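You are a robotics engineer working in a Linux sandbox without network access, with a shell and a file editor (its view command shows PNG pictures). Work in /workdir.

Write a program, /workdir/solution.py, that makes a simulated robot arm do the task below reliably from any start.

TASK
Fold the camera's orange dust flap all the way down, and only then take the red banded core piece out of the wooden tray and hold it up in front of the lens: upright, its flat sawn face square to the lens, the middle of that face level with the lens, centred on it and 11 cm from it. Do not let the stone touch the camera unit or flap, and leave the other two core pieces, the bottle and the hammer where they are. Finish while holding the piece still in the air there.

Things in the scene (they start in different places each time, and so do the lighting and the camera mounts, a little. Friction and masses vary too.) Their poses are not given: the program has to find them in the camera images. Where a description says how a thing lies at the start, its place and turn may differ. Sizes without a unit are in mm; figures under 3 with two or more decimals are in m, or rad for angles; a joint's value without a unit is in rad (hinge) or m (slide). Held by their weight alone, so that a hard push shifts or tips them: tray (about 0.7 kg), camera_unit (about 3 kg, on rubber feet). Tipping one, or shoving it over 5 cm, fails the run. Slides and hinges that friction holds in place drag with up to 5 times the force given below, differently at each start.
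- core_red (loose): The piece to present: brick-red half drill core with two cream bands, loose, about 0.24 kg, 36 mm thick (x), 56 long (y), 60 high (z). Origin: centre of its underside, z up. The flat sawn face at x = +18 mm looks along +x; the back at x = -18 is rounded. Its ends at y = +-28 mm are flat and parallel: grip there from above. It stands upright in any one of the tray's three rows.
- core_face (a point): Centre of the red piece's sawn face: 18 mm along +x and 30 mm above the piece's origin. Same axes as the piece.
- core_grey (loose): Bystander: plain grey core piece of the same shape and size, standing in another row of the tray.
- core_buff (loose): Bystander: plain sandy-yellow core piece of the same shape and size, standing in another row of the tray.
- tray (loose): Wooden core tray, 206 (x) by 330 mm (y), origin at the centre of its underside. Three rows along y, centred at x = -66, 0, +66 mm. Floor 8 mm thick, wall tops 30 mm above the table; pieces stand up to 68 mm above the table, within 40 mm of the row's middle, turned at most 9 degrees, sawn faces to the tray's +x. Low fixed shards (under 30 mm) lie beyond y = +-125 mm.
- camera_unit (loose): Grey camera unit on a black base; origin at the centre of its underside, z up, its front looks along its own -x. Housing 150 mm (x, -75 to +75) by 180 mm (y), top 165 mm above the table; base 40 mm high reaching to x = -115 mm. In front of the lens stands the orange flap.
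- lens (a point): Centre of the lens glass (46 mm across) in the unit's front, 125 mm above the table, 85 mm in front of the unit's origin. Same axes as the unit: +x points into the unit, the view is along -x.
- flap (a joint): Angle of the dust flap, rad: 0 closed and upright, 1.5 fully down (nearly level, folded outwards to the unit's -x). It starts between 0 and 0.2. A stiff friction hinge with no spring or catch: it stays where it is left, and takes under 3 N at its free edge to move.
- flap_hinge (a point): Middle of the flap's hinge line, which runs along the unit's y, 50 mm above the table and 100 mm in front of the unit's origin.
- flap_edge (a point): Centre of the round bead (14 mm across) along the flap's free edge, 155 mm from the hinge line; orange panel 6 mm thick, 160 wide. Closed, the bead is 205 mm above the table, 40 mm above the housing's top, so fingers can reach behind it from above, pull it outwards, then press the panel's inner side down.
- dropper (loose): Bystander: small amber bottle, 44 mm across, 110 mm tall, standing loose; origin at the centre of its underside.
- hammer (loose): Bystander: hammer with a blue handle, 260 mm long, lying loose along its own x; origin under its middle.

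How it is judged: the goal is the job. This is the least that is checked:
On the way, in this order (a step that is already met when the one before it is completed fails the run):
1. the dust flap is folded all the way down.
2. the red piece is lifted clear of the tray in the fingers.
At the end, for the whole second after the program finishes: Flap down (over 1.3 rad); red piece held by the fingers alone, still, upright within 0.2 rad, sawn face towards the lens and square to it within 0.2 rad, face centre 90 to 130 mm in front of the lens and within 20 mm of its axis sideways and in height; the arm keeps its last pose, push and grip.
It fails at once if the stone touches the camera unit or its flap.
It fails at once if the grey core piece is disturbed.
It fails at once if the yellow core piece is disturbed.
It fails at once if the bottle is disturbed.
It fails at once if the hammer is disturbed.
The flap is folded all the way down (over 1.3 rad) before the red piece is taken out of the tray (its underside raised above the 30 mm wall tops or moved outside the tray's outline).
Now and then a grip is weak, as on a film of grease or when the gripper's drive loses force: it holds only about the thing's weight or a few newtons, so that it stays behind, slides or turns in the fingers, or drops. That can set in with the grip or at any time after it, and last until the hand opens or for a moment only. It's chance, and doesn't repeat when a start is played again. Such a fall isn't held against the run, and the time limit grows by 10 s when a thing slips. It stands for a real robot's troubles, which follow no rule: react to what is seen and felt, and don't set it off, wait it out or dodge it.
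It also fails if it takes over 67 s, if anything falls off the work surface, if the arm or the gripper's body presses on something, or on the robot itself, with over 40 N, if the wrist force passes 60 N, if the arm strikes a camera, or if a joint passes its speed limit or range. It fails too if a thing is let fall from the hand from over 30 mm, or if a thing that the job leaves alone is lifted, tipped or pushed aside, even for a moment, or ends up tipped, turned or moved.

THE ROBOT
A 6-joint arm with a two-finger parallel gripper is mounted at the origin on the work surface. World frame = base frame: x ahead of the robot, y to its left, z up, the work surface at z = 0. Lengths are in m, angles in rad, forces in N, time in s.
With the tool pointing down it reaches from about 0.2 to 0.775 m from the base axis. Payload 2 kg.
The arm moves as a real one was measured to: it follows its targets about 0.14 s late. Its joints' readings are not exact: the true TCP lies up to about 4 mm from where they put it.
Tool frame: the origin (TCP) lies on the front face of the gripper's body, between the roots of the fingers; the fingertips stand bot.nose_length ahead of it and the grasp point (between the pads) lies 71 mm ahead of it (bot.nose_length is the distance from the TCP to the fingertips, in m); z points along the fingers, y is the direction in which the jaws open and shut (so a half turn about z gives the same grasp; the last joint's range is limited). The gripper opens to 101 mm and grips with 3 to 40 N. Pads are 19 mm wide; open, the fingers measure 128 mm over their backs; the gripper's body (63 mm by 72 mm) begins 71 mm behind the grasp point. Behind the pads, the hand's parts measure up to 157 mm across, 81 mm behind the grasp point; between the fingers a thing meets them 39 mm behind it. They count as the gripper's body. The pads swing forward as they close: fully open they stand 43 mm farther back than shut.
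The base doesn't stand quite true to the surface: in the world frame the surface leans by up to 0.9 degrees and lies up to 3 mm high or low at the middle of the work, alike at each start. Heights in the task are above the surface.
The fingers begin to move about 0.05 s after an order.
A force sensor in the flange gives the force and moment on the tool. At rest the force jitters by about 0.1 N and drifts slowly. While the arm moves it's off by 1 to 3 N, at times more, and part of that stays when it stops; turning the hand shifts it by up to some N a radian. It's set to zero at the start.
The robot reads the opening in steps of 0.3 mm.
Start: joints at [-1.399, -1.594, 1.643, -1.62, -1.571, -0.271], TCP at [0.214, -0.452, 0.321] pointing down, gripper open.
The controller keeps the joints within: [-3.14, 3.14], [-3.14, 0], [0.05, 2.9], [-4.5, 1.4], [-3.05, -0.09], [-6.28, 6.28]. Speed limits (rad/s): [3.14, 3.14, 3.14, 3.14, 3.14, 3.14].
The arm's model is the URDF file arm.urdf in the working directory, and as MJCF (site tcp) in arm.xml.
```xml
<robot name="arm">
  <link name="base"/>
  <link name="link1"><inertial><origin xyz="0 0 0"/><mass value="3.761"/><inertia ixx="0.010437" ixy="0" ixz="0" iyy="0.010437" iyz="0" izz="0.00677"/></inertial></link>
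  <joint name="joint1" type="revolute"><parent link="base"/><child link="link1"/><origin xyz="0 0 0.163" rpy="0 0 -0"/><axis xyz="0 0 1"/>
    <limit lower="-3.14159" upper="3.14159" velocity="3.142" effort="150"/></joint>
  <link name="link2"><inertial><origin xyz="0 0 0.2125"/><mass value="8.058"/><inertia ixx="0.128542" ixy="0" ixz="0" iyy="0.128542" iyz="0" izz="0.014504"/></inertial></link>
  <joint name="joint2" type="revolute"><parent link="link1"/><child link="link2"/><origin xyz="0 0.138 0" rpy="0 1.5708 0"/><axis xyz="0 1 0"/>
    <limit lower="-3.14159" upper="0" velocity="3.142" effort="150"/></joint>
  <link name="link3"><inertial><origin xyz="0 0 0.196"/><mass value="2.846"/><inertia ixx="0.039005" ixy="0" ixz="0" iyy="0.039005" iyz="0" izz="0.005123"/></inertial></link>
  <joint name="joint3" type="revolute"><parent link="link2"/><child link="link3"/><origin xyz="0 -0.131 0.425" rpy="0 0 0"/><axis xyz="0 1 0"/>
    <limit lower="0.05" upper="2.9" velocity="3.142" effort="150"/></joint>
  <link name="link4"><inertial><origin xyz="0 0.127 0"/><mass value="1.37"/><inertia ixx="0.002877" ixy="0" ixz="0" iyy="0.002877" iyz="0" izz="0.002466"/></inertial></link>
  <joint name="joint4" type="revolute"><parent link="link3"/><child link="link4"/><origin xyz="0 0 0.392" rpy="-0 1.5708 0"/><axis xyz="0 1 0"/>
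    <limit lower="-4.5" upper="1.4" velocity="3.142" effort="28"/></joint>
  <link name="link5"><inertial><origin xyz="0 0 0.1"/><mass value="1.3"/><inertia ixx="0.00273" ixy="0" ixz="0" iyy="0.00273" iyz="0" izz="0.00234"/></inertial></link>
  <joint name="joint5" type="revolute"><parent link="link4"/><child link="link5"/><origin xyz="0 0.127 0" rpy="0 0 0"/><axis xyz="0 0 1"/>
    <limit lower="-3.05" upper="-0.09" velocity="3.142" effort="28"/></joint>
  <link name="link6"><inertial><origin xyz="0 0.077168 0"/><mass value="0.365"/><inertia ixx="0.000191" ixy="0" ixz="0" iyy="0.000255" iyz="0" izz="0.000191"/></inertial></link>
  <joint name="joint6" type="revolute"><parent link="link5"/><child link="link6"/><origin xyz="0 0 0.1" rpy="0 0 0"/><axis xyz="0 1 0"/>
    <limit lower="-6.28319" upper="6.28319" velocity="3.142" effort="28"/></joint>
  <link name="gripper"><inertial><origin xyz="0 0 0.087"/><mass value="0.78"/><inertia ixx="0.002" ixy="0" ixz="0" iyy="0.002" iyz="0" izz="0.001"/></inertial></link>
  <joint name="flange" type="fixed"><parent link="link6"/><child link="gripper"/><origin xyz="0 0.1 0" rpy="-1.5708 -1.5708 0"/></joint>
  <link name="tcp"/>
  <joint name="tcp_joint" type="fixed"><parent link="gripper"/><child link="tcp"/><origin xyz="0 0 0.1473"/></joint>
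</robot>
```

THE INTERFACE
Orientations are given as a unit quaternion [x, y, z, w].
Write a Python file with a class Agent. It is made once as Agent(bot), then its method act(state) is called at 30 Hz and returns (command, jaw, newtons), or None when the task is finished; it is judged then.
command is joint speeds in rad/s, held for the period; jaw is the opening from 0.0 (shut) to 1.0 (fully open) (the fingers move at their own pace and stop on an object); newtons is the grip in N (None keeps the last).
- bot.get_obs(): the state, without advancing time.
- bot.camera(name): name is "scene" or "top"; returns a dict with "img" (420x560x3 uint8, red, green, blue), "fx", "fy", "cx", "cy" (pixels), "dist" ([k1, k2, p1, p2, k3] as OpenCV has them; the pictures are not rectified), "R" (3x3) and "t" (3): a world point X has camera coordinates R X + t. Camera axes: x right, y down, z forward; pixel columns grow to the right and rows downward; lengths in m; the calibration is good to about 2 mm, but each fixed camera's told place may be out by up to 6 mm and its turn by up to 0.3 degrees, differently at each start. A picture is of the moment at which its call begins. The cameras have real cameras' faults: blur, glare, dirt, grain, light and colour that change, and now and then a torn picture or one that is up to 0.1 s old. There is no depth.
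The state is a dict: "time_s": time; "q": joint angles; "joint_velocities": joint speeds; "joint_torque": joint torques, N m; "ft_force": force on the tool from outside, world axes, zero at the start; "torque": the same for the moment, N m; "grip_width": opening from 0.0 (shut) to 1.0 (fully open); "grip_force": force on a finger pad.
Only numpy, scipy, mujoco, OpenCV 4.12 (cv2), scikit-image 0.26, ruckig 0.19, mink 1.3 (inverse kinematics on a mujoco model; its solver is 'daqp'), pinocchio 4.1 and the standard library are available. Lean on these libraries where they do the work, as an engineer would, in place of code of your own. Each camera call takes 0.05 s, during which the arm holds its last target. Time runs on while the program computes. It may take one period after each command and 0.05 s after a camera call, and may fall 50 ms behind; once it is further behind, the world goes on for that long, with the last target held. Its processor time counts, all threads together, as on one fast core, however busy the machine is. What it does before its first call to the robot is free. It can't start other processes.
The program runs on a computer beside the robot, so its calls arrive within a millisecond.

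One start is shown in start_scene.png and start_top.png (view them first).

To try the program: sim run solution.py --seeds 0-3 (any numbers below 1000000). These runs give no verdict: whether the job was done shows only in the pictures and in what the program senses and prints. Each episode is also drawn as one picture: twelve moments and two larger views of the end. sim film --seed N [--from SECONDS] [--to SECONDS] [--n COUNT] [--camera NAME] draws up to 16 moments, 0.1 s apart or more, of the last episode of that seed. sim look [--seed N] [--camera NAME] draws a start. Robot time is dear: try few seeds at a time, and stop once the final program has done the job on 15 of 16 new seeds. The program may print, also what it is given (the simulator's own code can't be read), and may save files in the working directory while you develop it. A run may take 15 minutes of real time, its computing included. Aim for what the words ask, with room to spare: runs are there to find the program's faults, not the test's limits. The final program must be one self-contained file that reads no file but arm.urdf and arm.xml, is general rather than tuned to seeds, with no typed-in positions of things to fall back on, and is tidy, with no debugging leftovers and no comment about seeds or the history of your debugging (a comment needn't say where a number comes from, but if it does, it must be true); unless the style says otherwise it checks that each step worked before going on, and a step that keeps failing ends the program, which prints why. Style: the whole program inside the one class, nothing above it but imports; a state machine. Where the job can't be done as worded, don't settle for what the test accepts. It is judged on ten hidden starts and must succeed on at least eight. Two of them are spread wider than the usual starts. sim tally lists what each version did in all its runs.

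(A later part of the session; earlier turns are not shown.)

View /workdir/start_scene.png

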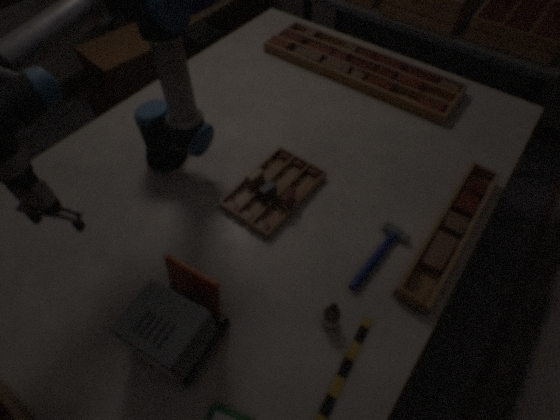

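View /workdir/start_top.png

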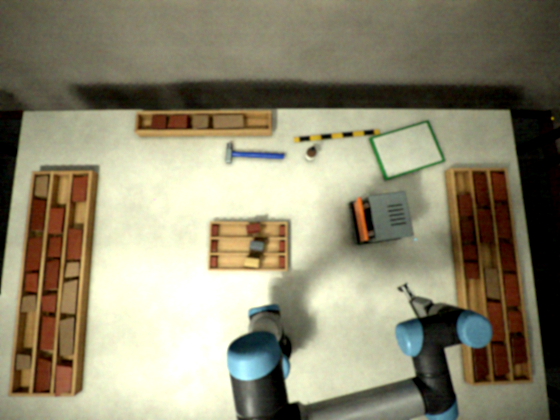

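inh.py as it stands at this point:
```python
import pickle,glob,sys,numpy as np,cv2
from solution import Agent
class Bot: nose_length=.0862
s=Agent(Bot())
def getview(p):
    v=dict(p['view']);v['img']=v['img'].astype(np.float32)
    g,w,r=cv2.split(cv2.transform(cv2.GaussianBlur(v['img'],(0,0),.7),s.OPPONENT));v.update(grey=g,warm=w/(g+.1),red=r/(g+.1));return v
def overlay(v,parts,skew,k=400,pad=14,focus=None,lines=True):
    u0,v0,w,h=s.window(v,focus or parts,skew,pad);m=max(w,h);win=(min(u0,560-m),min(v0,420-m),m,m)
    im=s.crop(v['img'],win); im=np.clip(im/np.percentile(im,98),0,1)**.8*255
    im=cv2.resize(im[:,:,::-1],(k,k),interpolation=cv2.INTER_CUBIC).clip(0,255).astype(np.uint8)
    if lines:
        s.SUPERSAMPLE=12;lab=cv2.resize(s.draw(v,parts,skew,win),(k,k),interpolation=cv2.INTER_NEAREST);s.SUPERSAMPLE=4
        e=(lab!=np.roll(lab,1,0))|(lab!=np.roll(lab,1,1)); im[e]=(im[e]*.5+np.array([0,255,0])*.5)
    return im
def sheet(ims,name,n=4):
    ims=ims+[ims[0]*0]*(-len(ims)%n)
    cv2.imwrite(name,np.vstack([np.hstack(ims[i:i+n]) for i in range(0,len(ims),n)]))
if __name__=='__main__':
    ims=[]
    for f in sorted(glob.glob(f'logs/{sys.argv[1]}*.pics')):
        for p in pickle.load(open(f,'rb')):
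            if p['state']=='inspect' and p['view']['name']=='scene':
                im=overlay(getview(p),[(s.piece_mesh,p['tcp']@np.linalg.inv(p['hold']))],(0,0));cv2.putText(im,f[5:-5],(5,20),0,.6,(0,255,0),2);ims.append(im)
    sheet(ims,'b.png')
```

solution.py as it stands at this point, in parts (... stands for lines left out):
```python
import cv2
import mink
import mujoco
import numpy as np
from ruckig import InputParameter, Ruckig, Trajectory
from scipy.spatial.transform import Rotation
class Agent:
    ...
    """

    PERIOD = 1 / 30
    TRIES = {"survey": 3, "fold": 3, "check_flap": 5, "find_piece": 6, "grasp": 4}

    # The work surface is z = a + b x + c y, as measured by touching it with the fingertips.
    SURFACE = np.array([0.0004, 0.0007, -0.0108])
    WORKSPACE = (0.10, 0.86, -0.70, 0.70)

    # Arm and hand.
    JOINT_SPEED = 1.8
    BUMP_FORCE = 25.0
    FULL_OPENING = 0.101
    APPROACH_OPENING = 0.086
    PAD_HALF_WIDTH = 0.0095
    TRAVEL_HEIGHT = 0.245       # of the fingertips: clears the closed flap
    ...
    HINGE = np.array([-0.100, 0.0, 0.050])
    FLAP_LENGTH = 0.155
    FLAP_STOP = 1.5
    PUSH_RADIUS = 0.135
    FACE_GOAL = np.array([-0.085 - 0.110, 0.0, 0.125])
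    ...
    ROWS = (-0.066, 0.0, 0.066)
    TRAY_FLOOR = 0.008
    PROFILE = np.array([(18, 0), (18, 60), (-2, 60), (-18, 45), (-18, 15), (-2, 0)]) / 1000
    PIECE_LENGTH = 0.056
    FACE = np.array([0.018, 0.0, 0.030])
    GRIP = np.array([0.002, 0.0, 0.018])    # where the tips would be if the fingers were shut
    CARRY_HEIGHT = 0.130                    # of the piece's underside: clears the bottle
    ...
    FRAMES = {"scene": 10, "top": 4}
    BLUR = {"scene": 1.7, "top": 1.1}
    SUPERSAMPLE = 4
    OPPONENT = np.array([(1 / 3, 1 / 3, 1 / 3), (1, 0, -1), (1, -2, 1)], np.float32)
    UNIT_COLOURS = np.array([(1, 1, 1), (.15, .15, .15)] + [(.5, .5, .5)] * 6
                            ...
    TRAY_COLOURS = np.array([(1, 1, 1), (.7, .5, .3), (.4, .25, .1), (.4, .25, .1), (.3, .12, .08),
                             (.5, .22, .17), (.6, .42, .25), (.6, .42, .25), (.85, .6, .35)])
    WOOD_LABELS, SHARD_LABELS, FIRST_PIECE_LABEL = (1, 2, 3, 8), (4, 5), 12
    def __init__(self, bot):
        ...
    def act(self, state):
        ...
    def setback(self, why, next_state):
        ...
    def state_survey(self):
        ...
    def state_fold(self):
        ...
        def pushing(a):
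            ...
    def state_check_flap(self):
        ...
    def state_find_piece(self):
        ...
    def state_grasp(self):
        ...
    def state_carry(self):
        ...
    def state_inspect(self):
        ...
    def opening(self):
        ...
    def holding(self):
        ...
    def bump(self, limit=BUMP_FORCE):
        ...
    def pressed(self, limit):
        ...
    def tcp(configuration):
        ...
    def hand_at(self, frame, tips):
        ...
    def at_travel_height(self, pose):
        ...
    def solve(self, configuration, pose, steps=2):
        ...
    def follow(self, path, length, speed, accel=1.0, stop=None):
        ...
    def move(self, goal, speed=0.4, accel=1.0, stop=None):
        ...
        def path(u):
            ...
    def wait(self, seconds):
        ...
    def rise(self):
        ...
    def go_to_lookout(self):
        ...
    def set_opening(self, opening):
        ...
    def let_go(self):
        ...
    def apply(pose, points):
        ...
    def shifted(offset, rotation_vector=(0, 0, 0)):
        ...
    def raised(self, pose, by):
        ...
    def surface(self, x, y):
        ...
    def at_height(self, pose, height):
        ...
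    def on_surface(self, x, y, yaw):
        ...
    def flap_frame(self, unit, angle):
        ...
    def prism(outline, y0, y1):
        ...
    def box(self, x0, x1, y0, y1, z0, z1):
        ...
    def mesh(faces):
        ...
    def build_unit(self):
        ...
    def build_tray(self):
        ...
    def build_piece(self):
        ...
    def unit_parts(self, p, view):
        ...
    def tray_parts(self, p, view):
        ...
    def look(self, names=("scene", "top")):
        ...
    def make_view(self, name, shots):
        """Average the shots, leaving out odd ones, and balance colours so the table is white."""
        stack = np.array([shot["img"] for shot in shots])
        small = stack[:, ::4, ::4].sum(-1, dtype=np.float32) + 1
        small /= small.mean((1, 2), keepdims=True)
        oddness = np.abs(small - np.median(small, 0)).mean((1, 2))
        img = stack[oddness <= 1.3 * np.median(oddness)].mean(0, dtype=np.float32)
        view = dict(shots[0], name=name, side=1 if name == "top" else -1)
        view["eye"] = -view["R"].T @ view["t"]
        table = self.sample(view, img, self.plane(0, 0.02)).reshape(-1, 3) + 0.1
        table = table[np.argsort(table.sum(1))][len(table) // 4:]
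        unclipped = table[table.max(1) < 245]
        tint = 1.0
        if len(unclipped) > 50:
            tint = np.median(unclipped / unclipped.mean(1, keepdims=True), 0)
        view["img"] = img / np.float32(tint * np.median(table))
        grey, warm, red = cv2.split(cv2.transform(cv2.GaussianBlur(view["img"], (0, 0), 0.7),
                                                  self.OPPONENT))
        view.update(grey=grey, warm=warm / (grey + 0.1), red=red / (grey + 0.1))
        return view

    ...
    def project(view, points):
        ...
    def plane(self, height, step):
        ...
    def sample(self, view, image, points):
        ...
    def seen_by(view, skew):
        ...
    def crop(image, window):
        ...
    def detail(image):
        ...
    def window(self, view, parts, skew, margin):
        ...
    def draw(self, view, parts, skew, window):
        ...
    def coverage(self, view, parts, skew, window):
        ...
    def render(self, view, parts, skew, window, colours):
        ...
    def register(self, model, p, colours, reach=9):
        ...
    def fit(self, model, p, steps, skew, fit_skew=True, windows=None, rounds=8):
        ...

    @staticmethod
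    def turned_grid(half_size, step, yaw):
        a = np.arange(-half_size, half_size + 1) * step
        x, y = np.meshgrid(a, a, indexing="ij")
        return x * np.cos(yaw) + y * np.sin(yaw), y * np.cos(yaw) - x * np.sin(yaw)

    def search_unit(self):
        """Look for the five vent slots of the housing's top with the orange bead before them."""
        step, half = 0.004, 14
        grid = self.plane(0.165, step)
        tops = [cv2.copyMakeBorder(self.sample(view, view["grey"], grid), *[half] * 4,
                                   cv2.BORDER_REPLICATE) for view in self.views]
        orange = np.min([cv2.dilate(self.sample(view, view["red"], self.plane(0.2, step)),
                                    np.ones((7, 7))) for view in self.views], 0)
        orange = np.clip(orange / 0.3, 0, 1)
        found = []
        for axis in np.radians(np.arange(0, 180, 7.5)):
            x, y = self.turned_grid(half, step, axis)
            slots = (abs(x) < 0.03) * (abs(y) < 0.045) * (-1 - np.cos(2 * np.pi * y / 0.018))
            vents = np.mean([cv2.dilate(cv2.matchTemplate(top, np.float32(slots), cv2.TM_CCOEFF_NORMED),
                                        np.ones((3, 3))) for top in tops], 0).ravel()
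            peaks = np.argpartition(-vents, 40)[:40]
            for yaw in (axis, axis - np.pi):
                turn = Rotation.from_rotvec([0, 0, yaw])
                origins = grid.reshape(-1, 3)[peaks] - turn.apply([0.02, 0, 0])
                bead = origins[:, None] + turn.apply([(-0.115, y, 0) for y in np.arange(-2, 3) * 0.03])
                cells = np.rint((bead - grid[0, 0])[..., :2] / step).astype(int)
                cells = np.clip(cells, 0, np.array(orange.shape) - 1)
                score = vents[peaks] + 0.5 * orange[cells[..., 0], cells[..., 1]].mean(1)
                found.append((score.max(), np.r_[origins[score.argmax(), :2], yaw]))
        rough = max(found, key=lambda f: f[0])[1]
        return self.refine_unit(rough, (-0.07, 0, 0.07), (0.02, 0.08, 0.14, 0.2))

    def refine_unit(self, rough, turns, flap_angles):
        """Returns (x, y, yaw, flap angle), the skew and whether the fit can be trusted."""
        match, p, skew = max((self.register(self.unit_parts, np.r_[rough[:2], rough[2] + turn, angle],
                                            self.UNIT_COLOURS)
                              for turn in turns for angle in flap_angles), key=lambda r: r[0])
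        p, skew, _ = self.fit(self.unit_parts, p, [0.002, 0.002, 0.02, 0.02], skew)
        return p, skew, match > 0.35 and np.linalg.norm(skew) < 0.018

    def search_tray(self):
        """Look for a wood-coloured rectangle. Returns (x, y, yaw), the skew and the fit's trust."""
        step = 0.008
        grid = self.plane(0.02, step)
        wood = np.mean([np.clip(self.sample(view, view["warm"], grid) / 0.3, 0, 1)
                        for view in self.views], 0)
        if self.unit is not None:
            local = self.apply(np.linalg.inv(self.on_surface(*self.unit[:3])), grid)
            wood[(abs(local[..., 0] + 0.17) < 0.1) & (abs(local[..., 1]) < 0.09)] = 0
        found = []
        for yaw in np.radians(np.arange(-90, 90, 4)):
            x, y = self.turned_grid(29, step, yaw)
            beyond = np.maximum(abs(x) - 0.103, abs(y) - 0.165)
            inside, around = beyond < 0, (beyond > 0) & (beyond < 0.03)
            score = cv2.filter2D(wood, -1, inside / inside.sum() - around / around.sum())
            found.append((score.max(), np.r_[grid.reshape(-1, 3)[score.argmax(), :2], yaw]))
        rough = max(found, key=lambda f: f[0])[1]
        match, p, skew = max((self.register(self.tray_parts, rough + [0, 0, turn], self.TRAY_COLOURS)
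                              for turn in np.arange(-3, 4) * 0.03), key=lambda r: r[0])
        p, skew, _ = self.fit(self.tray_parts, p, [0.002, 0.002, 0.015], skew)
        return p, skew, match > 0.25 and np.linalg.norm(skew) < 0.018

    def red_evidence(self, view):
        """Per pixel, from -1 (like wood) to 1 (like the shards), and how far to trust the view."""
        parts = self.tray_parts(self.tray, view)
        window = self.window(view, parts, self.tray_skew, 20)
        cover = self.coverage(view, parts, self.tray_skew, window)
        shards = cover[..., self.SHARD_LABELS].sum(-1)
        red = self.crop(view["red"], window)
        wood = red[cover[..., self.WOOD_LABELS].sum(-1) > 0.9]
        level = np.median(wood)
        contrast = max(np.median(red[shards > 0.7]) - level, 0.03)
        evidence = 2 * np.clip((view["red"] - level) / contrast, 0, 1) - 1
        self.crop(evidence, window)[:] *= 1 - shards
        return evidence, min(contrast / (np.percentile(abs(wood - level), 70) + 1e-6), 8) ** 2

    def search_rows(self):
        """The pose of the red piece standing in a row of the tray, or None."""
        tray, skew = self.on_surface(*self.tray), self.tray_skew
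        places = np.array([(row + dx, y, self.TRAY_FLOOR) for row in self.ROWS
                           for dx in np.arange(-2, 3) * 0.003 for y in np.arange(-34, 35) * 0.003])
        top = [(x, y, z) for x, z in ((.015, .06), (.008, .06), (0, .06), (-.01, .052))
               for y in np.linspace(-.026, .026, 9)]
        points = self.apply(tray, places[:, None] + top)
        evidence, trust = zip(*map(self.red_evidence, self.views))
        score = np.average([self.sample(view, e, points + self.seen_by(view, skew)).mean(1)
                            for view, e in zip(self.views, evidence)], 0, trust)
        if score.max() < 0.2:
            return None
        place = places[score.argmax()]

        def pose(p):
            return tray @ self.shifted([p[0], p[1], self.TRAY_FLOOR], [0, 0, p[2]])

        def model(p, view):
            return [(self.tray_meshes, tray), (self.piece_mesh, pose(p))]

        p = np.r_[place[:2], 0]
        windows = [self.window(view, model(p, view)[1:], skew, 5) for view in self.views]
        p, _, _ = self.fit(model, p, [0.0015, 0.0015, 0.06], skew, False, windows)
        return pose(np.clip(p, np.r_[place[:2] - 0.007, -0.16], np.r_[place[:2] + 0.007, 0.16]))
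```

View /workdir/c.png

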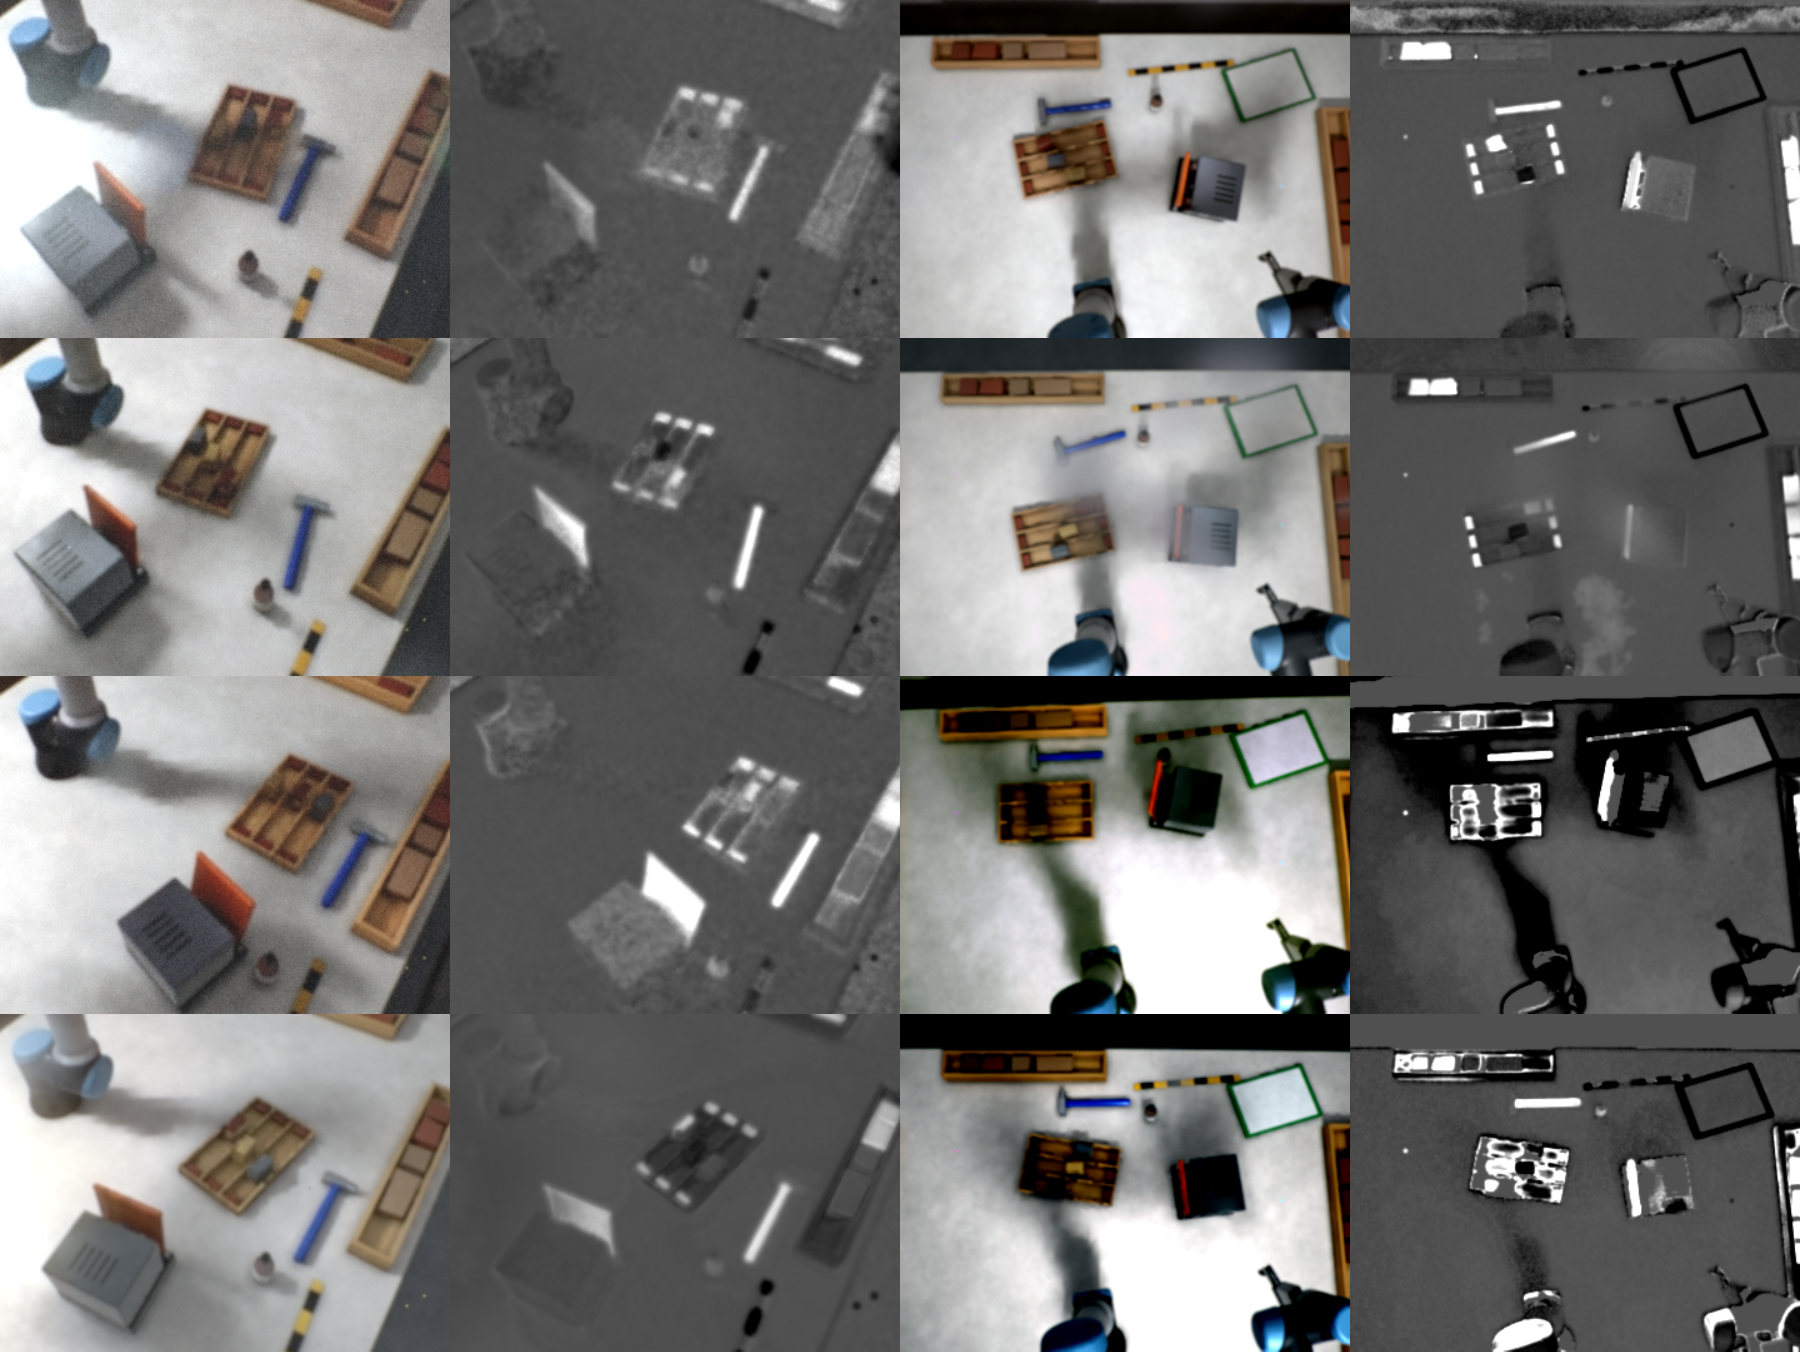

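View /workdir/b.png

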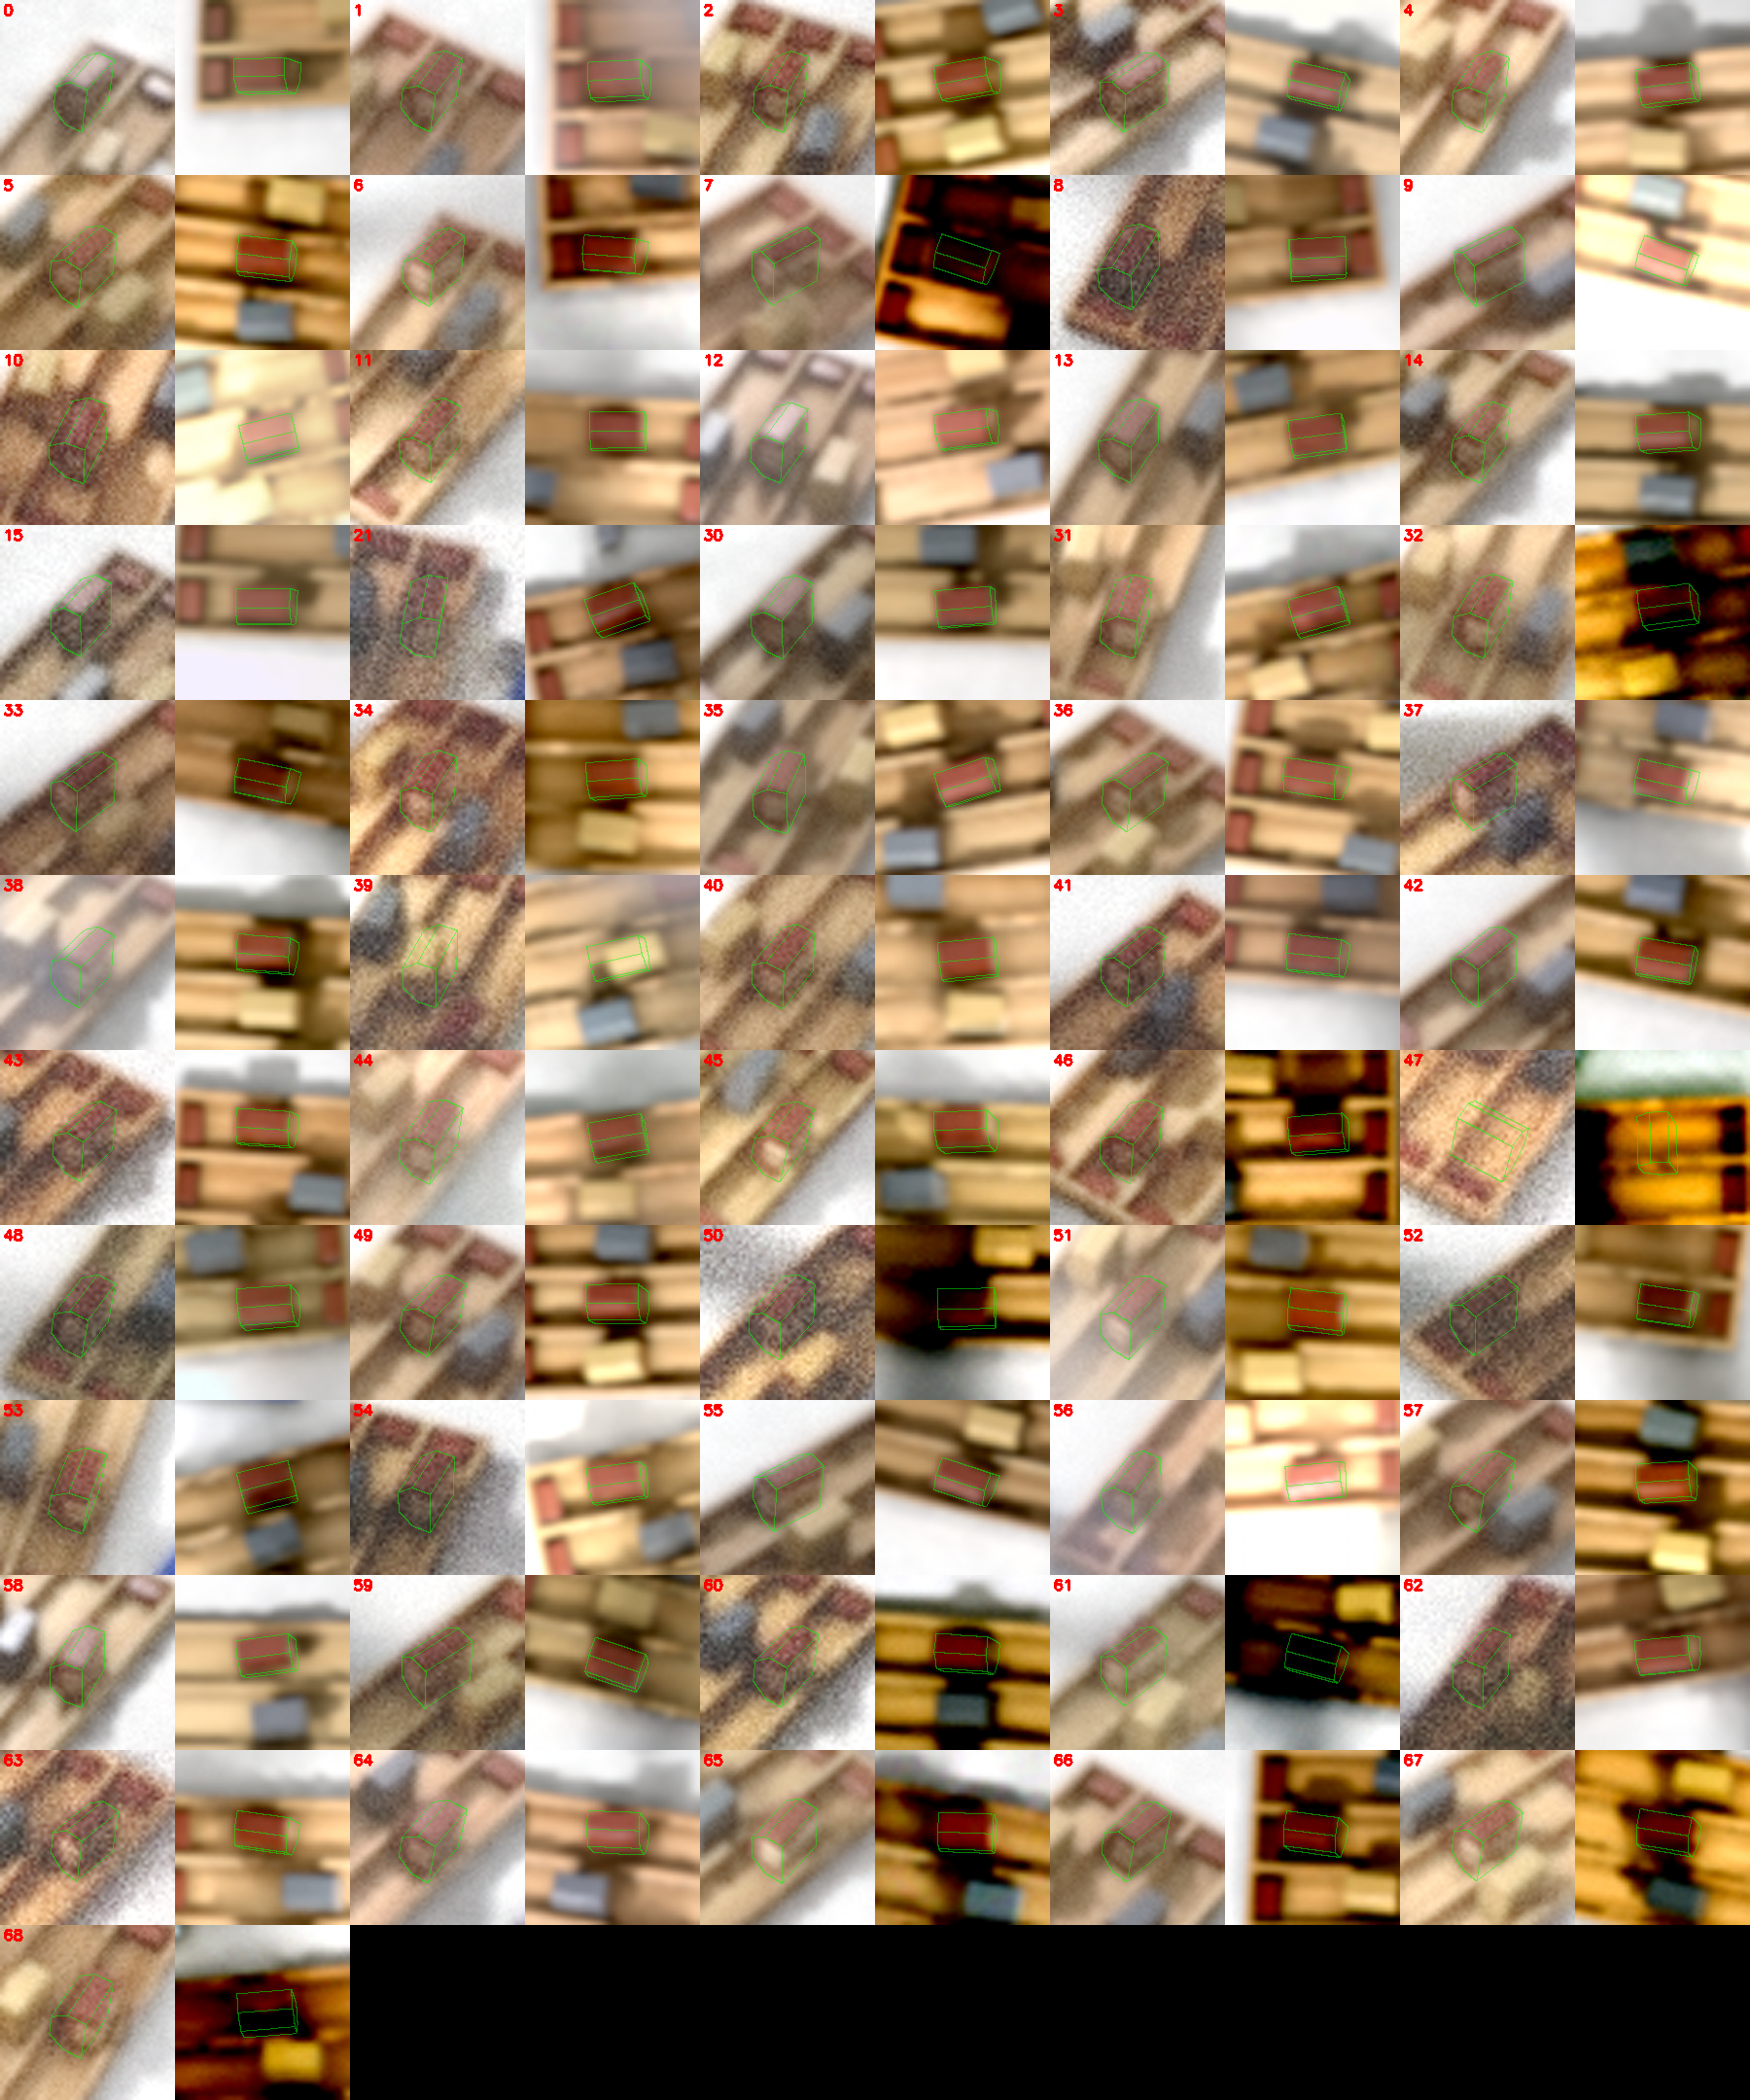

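```bash
cd /workdir; python - <<'E'
s=open('solution.py').read()
s=s.replace('''        grey, warm, red = cv2.split(cv2.transform(cv2.GaussianBlur(view["img"], (0, 0), 0.7),
                                                  self.OPPONENT))
        view.update(grey=grey, warm=warm / (grey + 0.1), red=red / (grey + 0.1))
        return view
''','''        return self.with_features(view)

    def with_features(self, view):
        """Add maps of brightness, of warm colour (wood) and of red or orange colour."""
        r, g, b = cv2.split(cv2.GaussianBlur(view["img"], (0, 0), 0.6 * self.BLUR[view["name"]]))
        grey = (r + g + b) / 3
        return dict(view, grey=grey, warm=(r - b) / (grey + 0.1),
                    red=(r - g - abs(g - b)) / (grey + 0.1))
''')
a=s.index("    def search_unit(self):");b=s.index("    def refine_unit(")
s=s[:a]+'''    def best_guess(self, scored, model, colours, count=6):
        """Of the best few distinct (score, p) guesses, the one whose drawing matches best."""
        guesses = []
        for _, p in sorted(scored, key=lambda guess: -guess[0]):
            if all(np.linalg.norm((p - other)[:3] * [1, 1, 0.15]) > 0.03 for other in guesses):
                guesses.append(p)
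        return max((self.register(model, p, colours) for p in guesses[:count]),
                   key=lambda r: r[0])[1]

    def wood_map(self, grid):
        maps = [self.sample(view, view["warm"], grid) for view in self.views]
        return np.mean([np.clip(m / max(np.percentile(m, 96), 0.15), 0, 1) for m in maps], 0)

    def search_unit(self):
        """Look for the five vent slots of the housing's top with the orange bead before them."""
        step, half = 0.004, 14
        grid = self.plane(0.165, step)
        tops = [cv2.copyMakeBorder(self.sample(view, view["grey"], grid), *[half] * 4,
                                   cv2.BORDER_REPLICATE) for view in self.views]
        orange = [cv2.dilate(self.sample(view, view["red"], self.plane(0.2, step)), np.ones((7, 7)))
                  for view in self.views]
        orange = np.clip(np.array(orange) / 0.2, 0, 1).mean(0)
        wood = cv2.blur(self.wood_map(grid), (21, 21))
        scored = []
        for axis in np.radians(np.arange(0, 180, 7.5)):
            x, y = self.turned_grid(half, step, axis)
            slots = (abs(x) < 0.03) * (abs(y) < 0.045) * (-1 - np.cos(2 * np.pi * y / 0.018))
            vents = np.mean([cv2.dilate(cv2.matchTemplate(top, np.float32(slots), cv2.TM_CCOEFF_NORMED),
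                                        np.ones((3, 3))) for top in tops], 0)
            for yaw in (axis, axis - np.pi):
                turn = Rotation.from_rotvec([0, 0, yaw])
                along_bead = turn.apply([(-0.135, y, 0) for y in np.arange(-2, 3) * 0.03])
                bead = np.mean([np.roll(orange, -np.rint(offset[:2] / step).astype(int), (0, 1))
                                for offset in along_bead], 0)
                score = vents + 0.5 * (bead - wood)
                origin = grid.reshape(-1, 3)[score.argmax()] - turn.apply([0.02, 0, 0])
                scored.append((score.max(), np.r_[origin[:2], yaw, 0.1]))
        rough = self.best_guess(scored, self.unit_parts, self.UNIT_COLOURS)
        return self.refine_unit(rough, (-0.1, -0.05, 0, 0.05, 0.1), (0.02, 0.08, 0.14, 0.2))

'''+s[b:]
s=s.replace('''        wood = np.mean([np.clip(self.sample(view, view["warm"], grid) / 0.3, 0, 1)
                        for view in self.views], 0)
''','''        wood = self.wood_map(grid)
''').replace('''        found = []
        for yaw in np.radians(np.arange(-90''','''        scored = []
        for yaw in np.radians(np.arange(-90''').replace('''            found.append((score.max(), np.r_[grid.reshape(-1, 3)[score.argmax(), :2], yaw]))
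        rough = max(found, key=lambda f: f[0])[1]
''','''            scored.append((score.max(), np.r_[grid.reshape(-1, 3)[score.argmax(), :2], yaw]))
        rough = self.best_guess(scored, self.tray_parts, self.TRAY_COLOURS)
''').replace("for turn in np.arange(-3, 4) * 0.03)","for turn in np.arange(-4, 5) * 0.03)").replace("match > 0.25 and","match > 0.33 and").replace("WORKSPACE = (0.10, 0.86,","WORKSPACE = (0.10, 0.90,")
s=s.replace("from -1 (like wood) to 1","from 0 (like wood) to 1").replace('''evidence = 2 * np.clip((view["red"] - level) / contrast, 0, 1) - 1''','''evidence = np.clip((view["red"] - level) / contrast, 0, 1)''')
a=s.index("        top = [(x, y, z) for x, z in");b=s.index("        def pose(p):")
s=s[:a]+'''        along = np.r_[np.linspace(-0.025, 0.025, 9), -0.04, -0.034, 0.034, 0.04]
        top = np.array([(x, y, z) for x, z in ((.015, .06), (.008, .06), (.001, .06), (-.01, .045))
                        for y in along])
        weights = np.where(abs(top[:, 1]) < self.PIECE_LENGTH / 2, 1 / 36, -0.5 / 16)
        points = self.apply(tray, places[:, None] + top)
        evidence, trust = zip(*map(self.red_evidence, self.views))
        score = np.average([self.sample(view, e, points + self.seen_by(view, skew)) @ weights
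                            for view, e in zip(self.views, evidence)], 0, trust)
        place = places[score.argmax()]
        rival = score[np.linalg.norm(places - place, axis=1) > 0.045].max()
        self.dbg = score.max(), rival
        if score.max() < 0.25 or score.max() < 1.3 * rival:
            return None

'''+s[b:]
open('solution.py','w').write(s)
s=open('inh.py').read()
s=s.replace("    g,w,r=cv2.split(cv2.transform(cv2.GaussianBlur(v['img'],(0,0),.7),s.OPPONENT));v.update(grey=g,warm=w/(g+.1),red=r/(g+.1));return v","    return s.with_features(v)")
open('inh.py','w').write(s)
s=open('ev.py').read().replace('{dt:.2f}"','{np.array(s.dbg)} {dt:.2f}"');open('ev.py','w').write(s)
E
NF=10 python ev.py | sed 's/U\[[^]]*\]//; s/T\[[^]]*\]//'
```

```text
 0  [-4.  4.] 0.73 1  [-4.  3.] 0.56 1 P[-0.066  0.08  -0.026] [0.714 0.1  ] 0.50
 1  [ 5. -1.] 0.68 1  [ 5. -2.] 0.62 1 P[-0.001  0.087  0.02 ] [0.585 0.127] 0.49
 2  [ 0. -2.] 0.67 1  [ 3. -4.] 0.57 1 P[-0.003  0.037 -0.07 ] [0.857 0.112] 0.48
 3  [-2.  1.] 0.67 1  [1. 1.] 0.52 1 P[ 0.065  0.014 -0.033] [0.899 0.084] 0.50
 4  [ 0. -3.] 0.72 1  [ 0. -1.] 0.54 1 P[0.07  0.007 0.057] [0.828 0.091] 0.47
 5  [ 4. -2.] 0.68 1  [ 4. -3.] 0.60 1 P[0.002 0.016 0.019] [0.777 0.123] 0.51
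 6  [-1. -3.] 0.68 1  [-2. -3.] 0.65 1 P[-0.07   0.082 -0.16 ] [0.642 0.13 ] 0.44
 7  [-4.  0.] 0.73 1  [-5.  3.] 0.50 1 P[ 0.003  0.075 -0.085] [0.599 0.204] 0.51
 8  [ 1. -3.] 0.63 1  [ 0. -3.] 0.58 1 P[-0.068 -0.094 -0.054] [0.805 0.035] 0.51
 9  [ 5. -1.] 0.67 1  [ 5. -3.] 0.48 1 P[-0.066  0.017 -0.129] [0.795 0.175] 0.50
10  [-1.  1.] 0.64 1  [0. 1.] 0.49 1 P[-0.004 -0.05   0.004] [0.828 0.137] 0.49
11  [-3. -3.] 0.72 1  [-2. -3.] 0.65 1 P[ 0.067 -0.059  0.095] [0.803 0.093] 0.51
12  [-3.  2.] 0.60 1  [-3.  4.] 0.53 1 P[-0.004  0.009 -0.056] [0.85  0.065] 0.47
13  [ 3. -1.] 0.68 1  [3. 1.] 0.56 1 P[-0.062 -0.019 -0.111] [0.829 0.102] 0.48
14  [ 0. -1.] 0.64 1  [-1. -1.] 0.58 1 P[0.07  0.001 0.108] [0.859 0.113] 0.49
15  [0. 0.] 0.59 1  [-1.  1.] 0.55 1 P[-0.071  0.06   0.054] [0.853 0.059] 0.50
21  [3. 0.] 0.62 1  [4. 0.] 0.55 1 P[0.065 0.051 0.114] [0.841 0.078] 0.52
30  [-3. -2.] 0.68 1  [-4. -1.] 0.53 1 P[-0.067 -0.02   0.1  ] [0.796 0.088] 0.48
31  [6. 0.] 0.70 1  [ 6. -1.] 0.57 1 P[ 0.063 -0.061  0.061] [0.791 0.1  ] 0.49
32  [2. 3.] 0.72 1  [3. 5.] 0.58 1 P[ 0.002 -0.044 -0.049] [0.69  0.302] 0.47
33  [ 0. -1.] 0.68 1  [-1.  0.] 0.70 1 P[-0.067 -0.01  -0.036] [0.817 0.1  ] 0.48
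34  [ 0. -3.] 0.66 1  [ 0. -3.] 0.60 1 P[-0.004  0.029  0.09 ] [0.868 0.059] 0.47
35  [0. 2.] 0.77 1  [-2.  4.] 0.58 1 P[-0.002 -0.04   0.16 ] [0.801 0.116] 0.51
36  [-1. -4.] 0.72 1  [-3. -4.] 0.61 1 P[ 0.005  0.065 -0.021] [0.772 0.097] 0.49
37  [ 0. -4.] 0.54 1  [-4. -1.] 0.58 1 P[-0.069  0.027 -0.075] [0.863 0.053] 0.51
38  [3. 4.] 0.67 1  [2. 6.] 0.53 1 P[0.061 0.003 0.024] [0.894 0.048] 0.51
39  [-3. -2.] 0.64 1  [-4. -2.] 0.59 1 P[ 0.061 -0.086 -0.088] [0.37  0.103] 0.47
40  [-5. -5.] 0.64 1  [-5. -7.] 0.64 1 P[-0.007 -0.025  0.039] [0.816 0.109] 0.51
41  [-1. -1.] 0.65 1  [-3. -1.] 0.57 1 P[-0.07   0.038 -0.04 ] [0.857 0.061] 0.52
42  [-1. -1.] 0.72 1  [-1. -1.] 0.51 1 P[-0.066 -0.03   0.027] [0.816 0.085] 0.52
43  [ 0. -3.] 0.64 1  [-1. -5.] 0.53 1 P[ 0.066  0.059 -0.027] [0.847 0.058] 0.52
44  [ 0. -1.] 0.71 1  [-1. -1.] 0.59 1 P[0.07 0.   0.06] [0.801 0.093] 0.52
45  [ 7. -5.] 0.69 1  [ 5. -5.] 0.58 1 P[ 0.069 -0.012  0.091] [0.778 0.174] 0.47
46  [-1. -1.] 0.67 1  [ 0. -2.] 0.49 1 P[-0.002 -0.083  0.051] [0.773 0.399] 0.54
47  [3. 2.] 0.59 1  [4. 4.] 0.45 1 P[-0.     0.025  0.007] [0.637 0.309] 0.51
48  [ 0. -1.] 0.64 1  [ 1. -1.] 0.54 1 P[-0.066 -0.072 -0.033] [0.855 0.123] 0.49
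49  [-1. -2.] 0.69 1  [ 1. -3.] 0.56 1 P[-0.005  0.034 -0.037] [0.799 0.12 ] 0.51
50  [-2. -5.] 0.62 1  [-1. -5.] 0.50 1 P[-0.07   0.003 -0.007] [0.59  0.201] 0.54
51  [3. 5.] 0.61 1  [4. 5.] 0.50 1 P[ 0.001 -0.009 -0.073] [0.854 0.081] 0.51
52  [ 0. -5.] 0.64 1  [-1. -4.] 0.59 1 P[-0.065 -0.088 -0.04 ] [0.736 0.069] 0.48
53  [-1. -6.] 0.73 1  [-2. -8.] 0.64 1 P[ 0.065 -0.034 -0.026] [0.836 0.146] 0.48
54  [ 2. -3.] 0.54 1  [-1. -2.] 0.59 1 P[ 0.066  0.065 -0.082] [0.786 0.092] 0.46
55  [-5.  2.] 0.71 1  [-3.  1.] 0.60 1 P[-0.067 -0.012 -0.088] [0.79  0.083] 0.50
56  [-1. -6.] 0.60 1  [-1. -3.] 0.46 1 P[-0.068 -0.068  0.049] [0.692 0.198] 0.57
57  [2. 1.] 0.73 1  [2. 2.] 0.56 1 P[0.007 0.005 0.16 ] [0.725 0.188] 0.51
58  [ 3. -1.] 0.66 1  [ 1. -2.] 0.52 1 P[ 0.066 -0.001  0.143] [0.812 0.099] 0.50
59  [ 4. -2.] 0.58 1  [ 4. -1.] 0.60 1 P[-0.066  0.022 -0.084] [0.852 0.077] 0.50
60  [ 2. -1.] 0.67 1  [1. 0.] 0.53 1 P[ 0.063  0.017 -0.027] [0.829 0.09 ] 0.54
61  [-1. -2.] 0.74 1  [-2. -3.] 0.47 1 P[-0.067  0.02  -0.006] [0.733 0.215] 0.50
62  [-6. -1.] 0.62 1  [-6. -1.] 0.54 1 P[-0.069  0.01  -0.077] [0.843 0.086] 0.48
63  [-5. -6.] 0.58 1  [-8. -6.] 0.50 1 P[ 0.063  0.042 -0.114] [0.851 0.041] 0.47
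64  [5. 2.] 0.67 1  [4. 5.] 0.51 1 P[0.069 0.015 0.111] [0.794 0.154] 0.54
65  [ 3. -2.] 0.61 1  [ 3. -2.] 0.51 1 P[0.064 0.03  0.16 ] [0.767 0.142] 0.52
66  [-1.  1.] 0.62 1  [-1.  2.] 0.50 1 P[-0.002  0.093 -0.074] [0.615 0.086] 0.58
67  [1. 3.] 0.63 1  [2. 9.] 0.54 1 P[0.001 0.001 0.065] [0.77  0.157] 0.55
68  [ 4. -1.] 0.74 1  [4. 0.] 0.53 1 P[0.067 0.013 0.109] [0.685 0.381] 0.52
```

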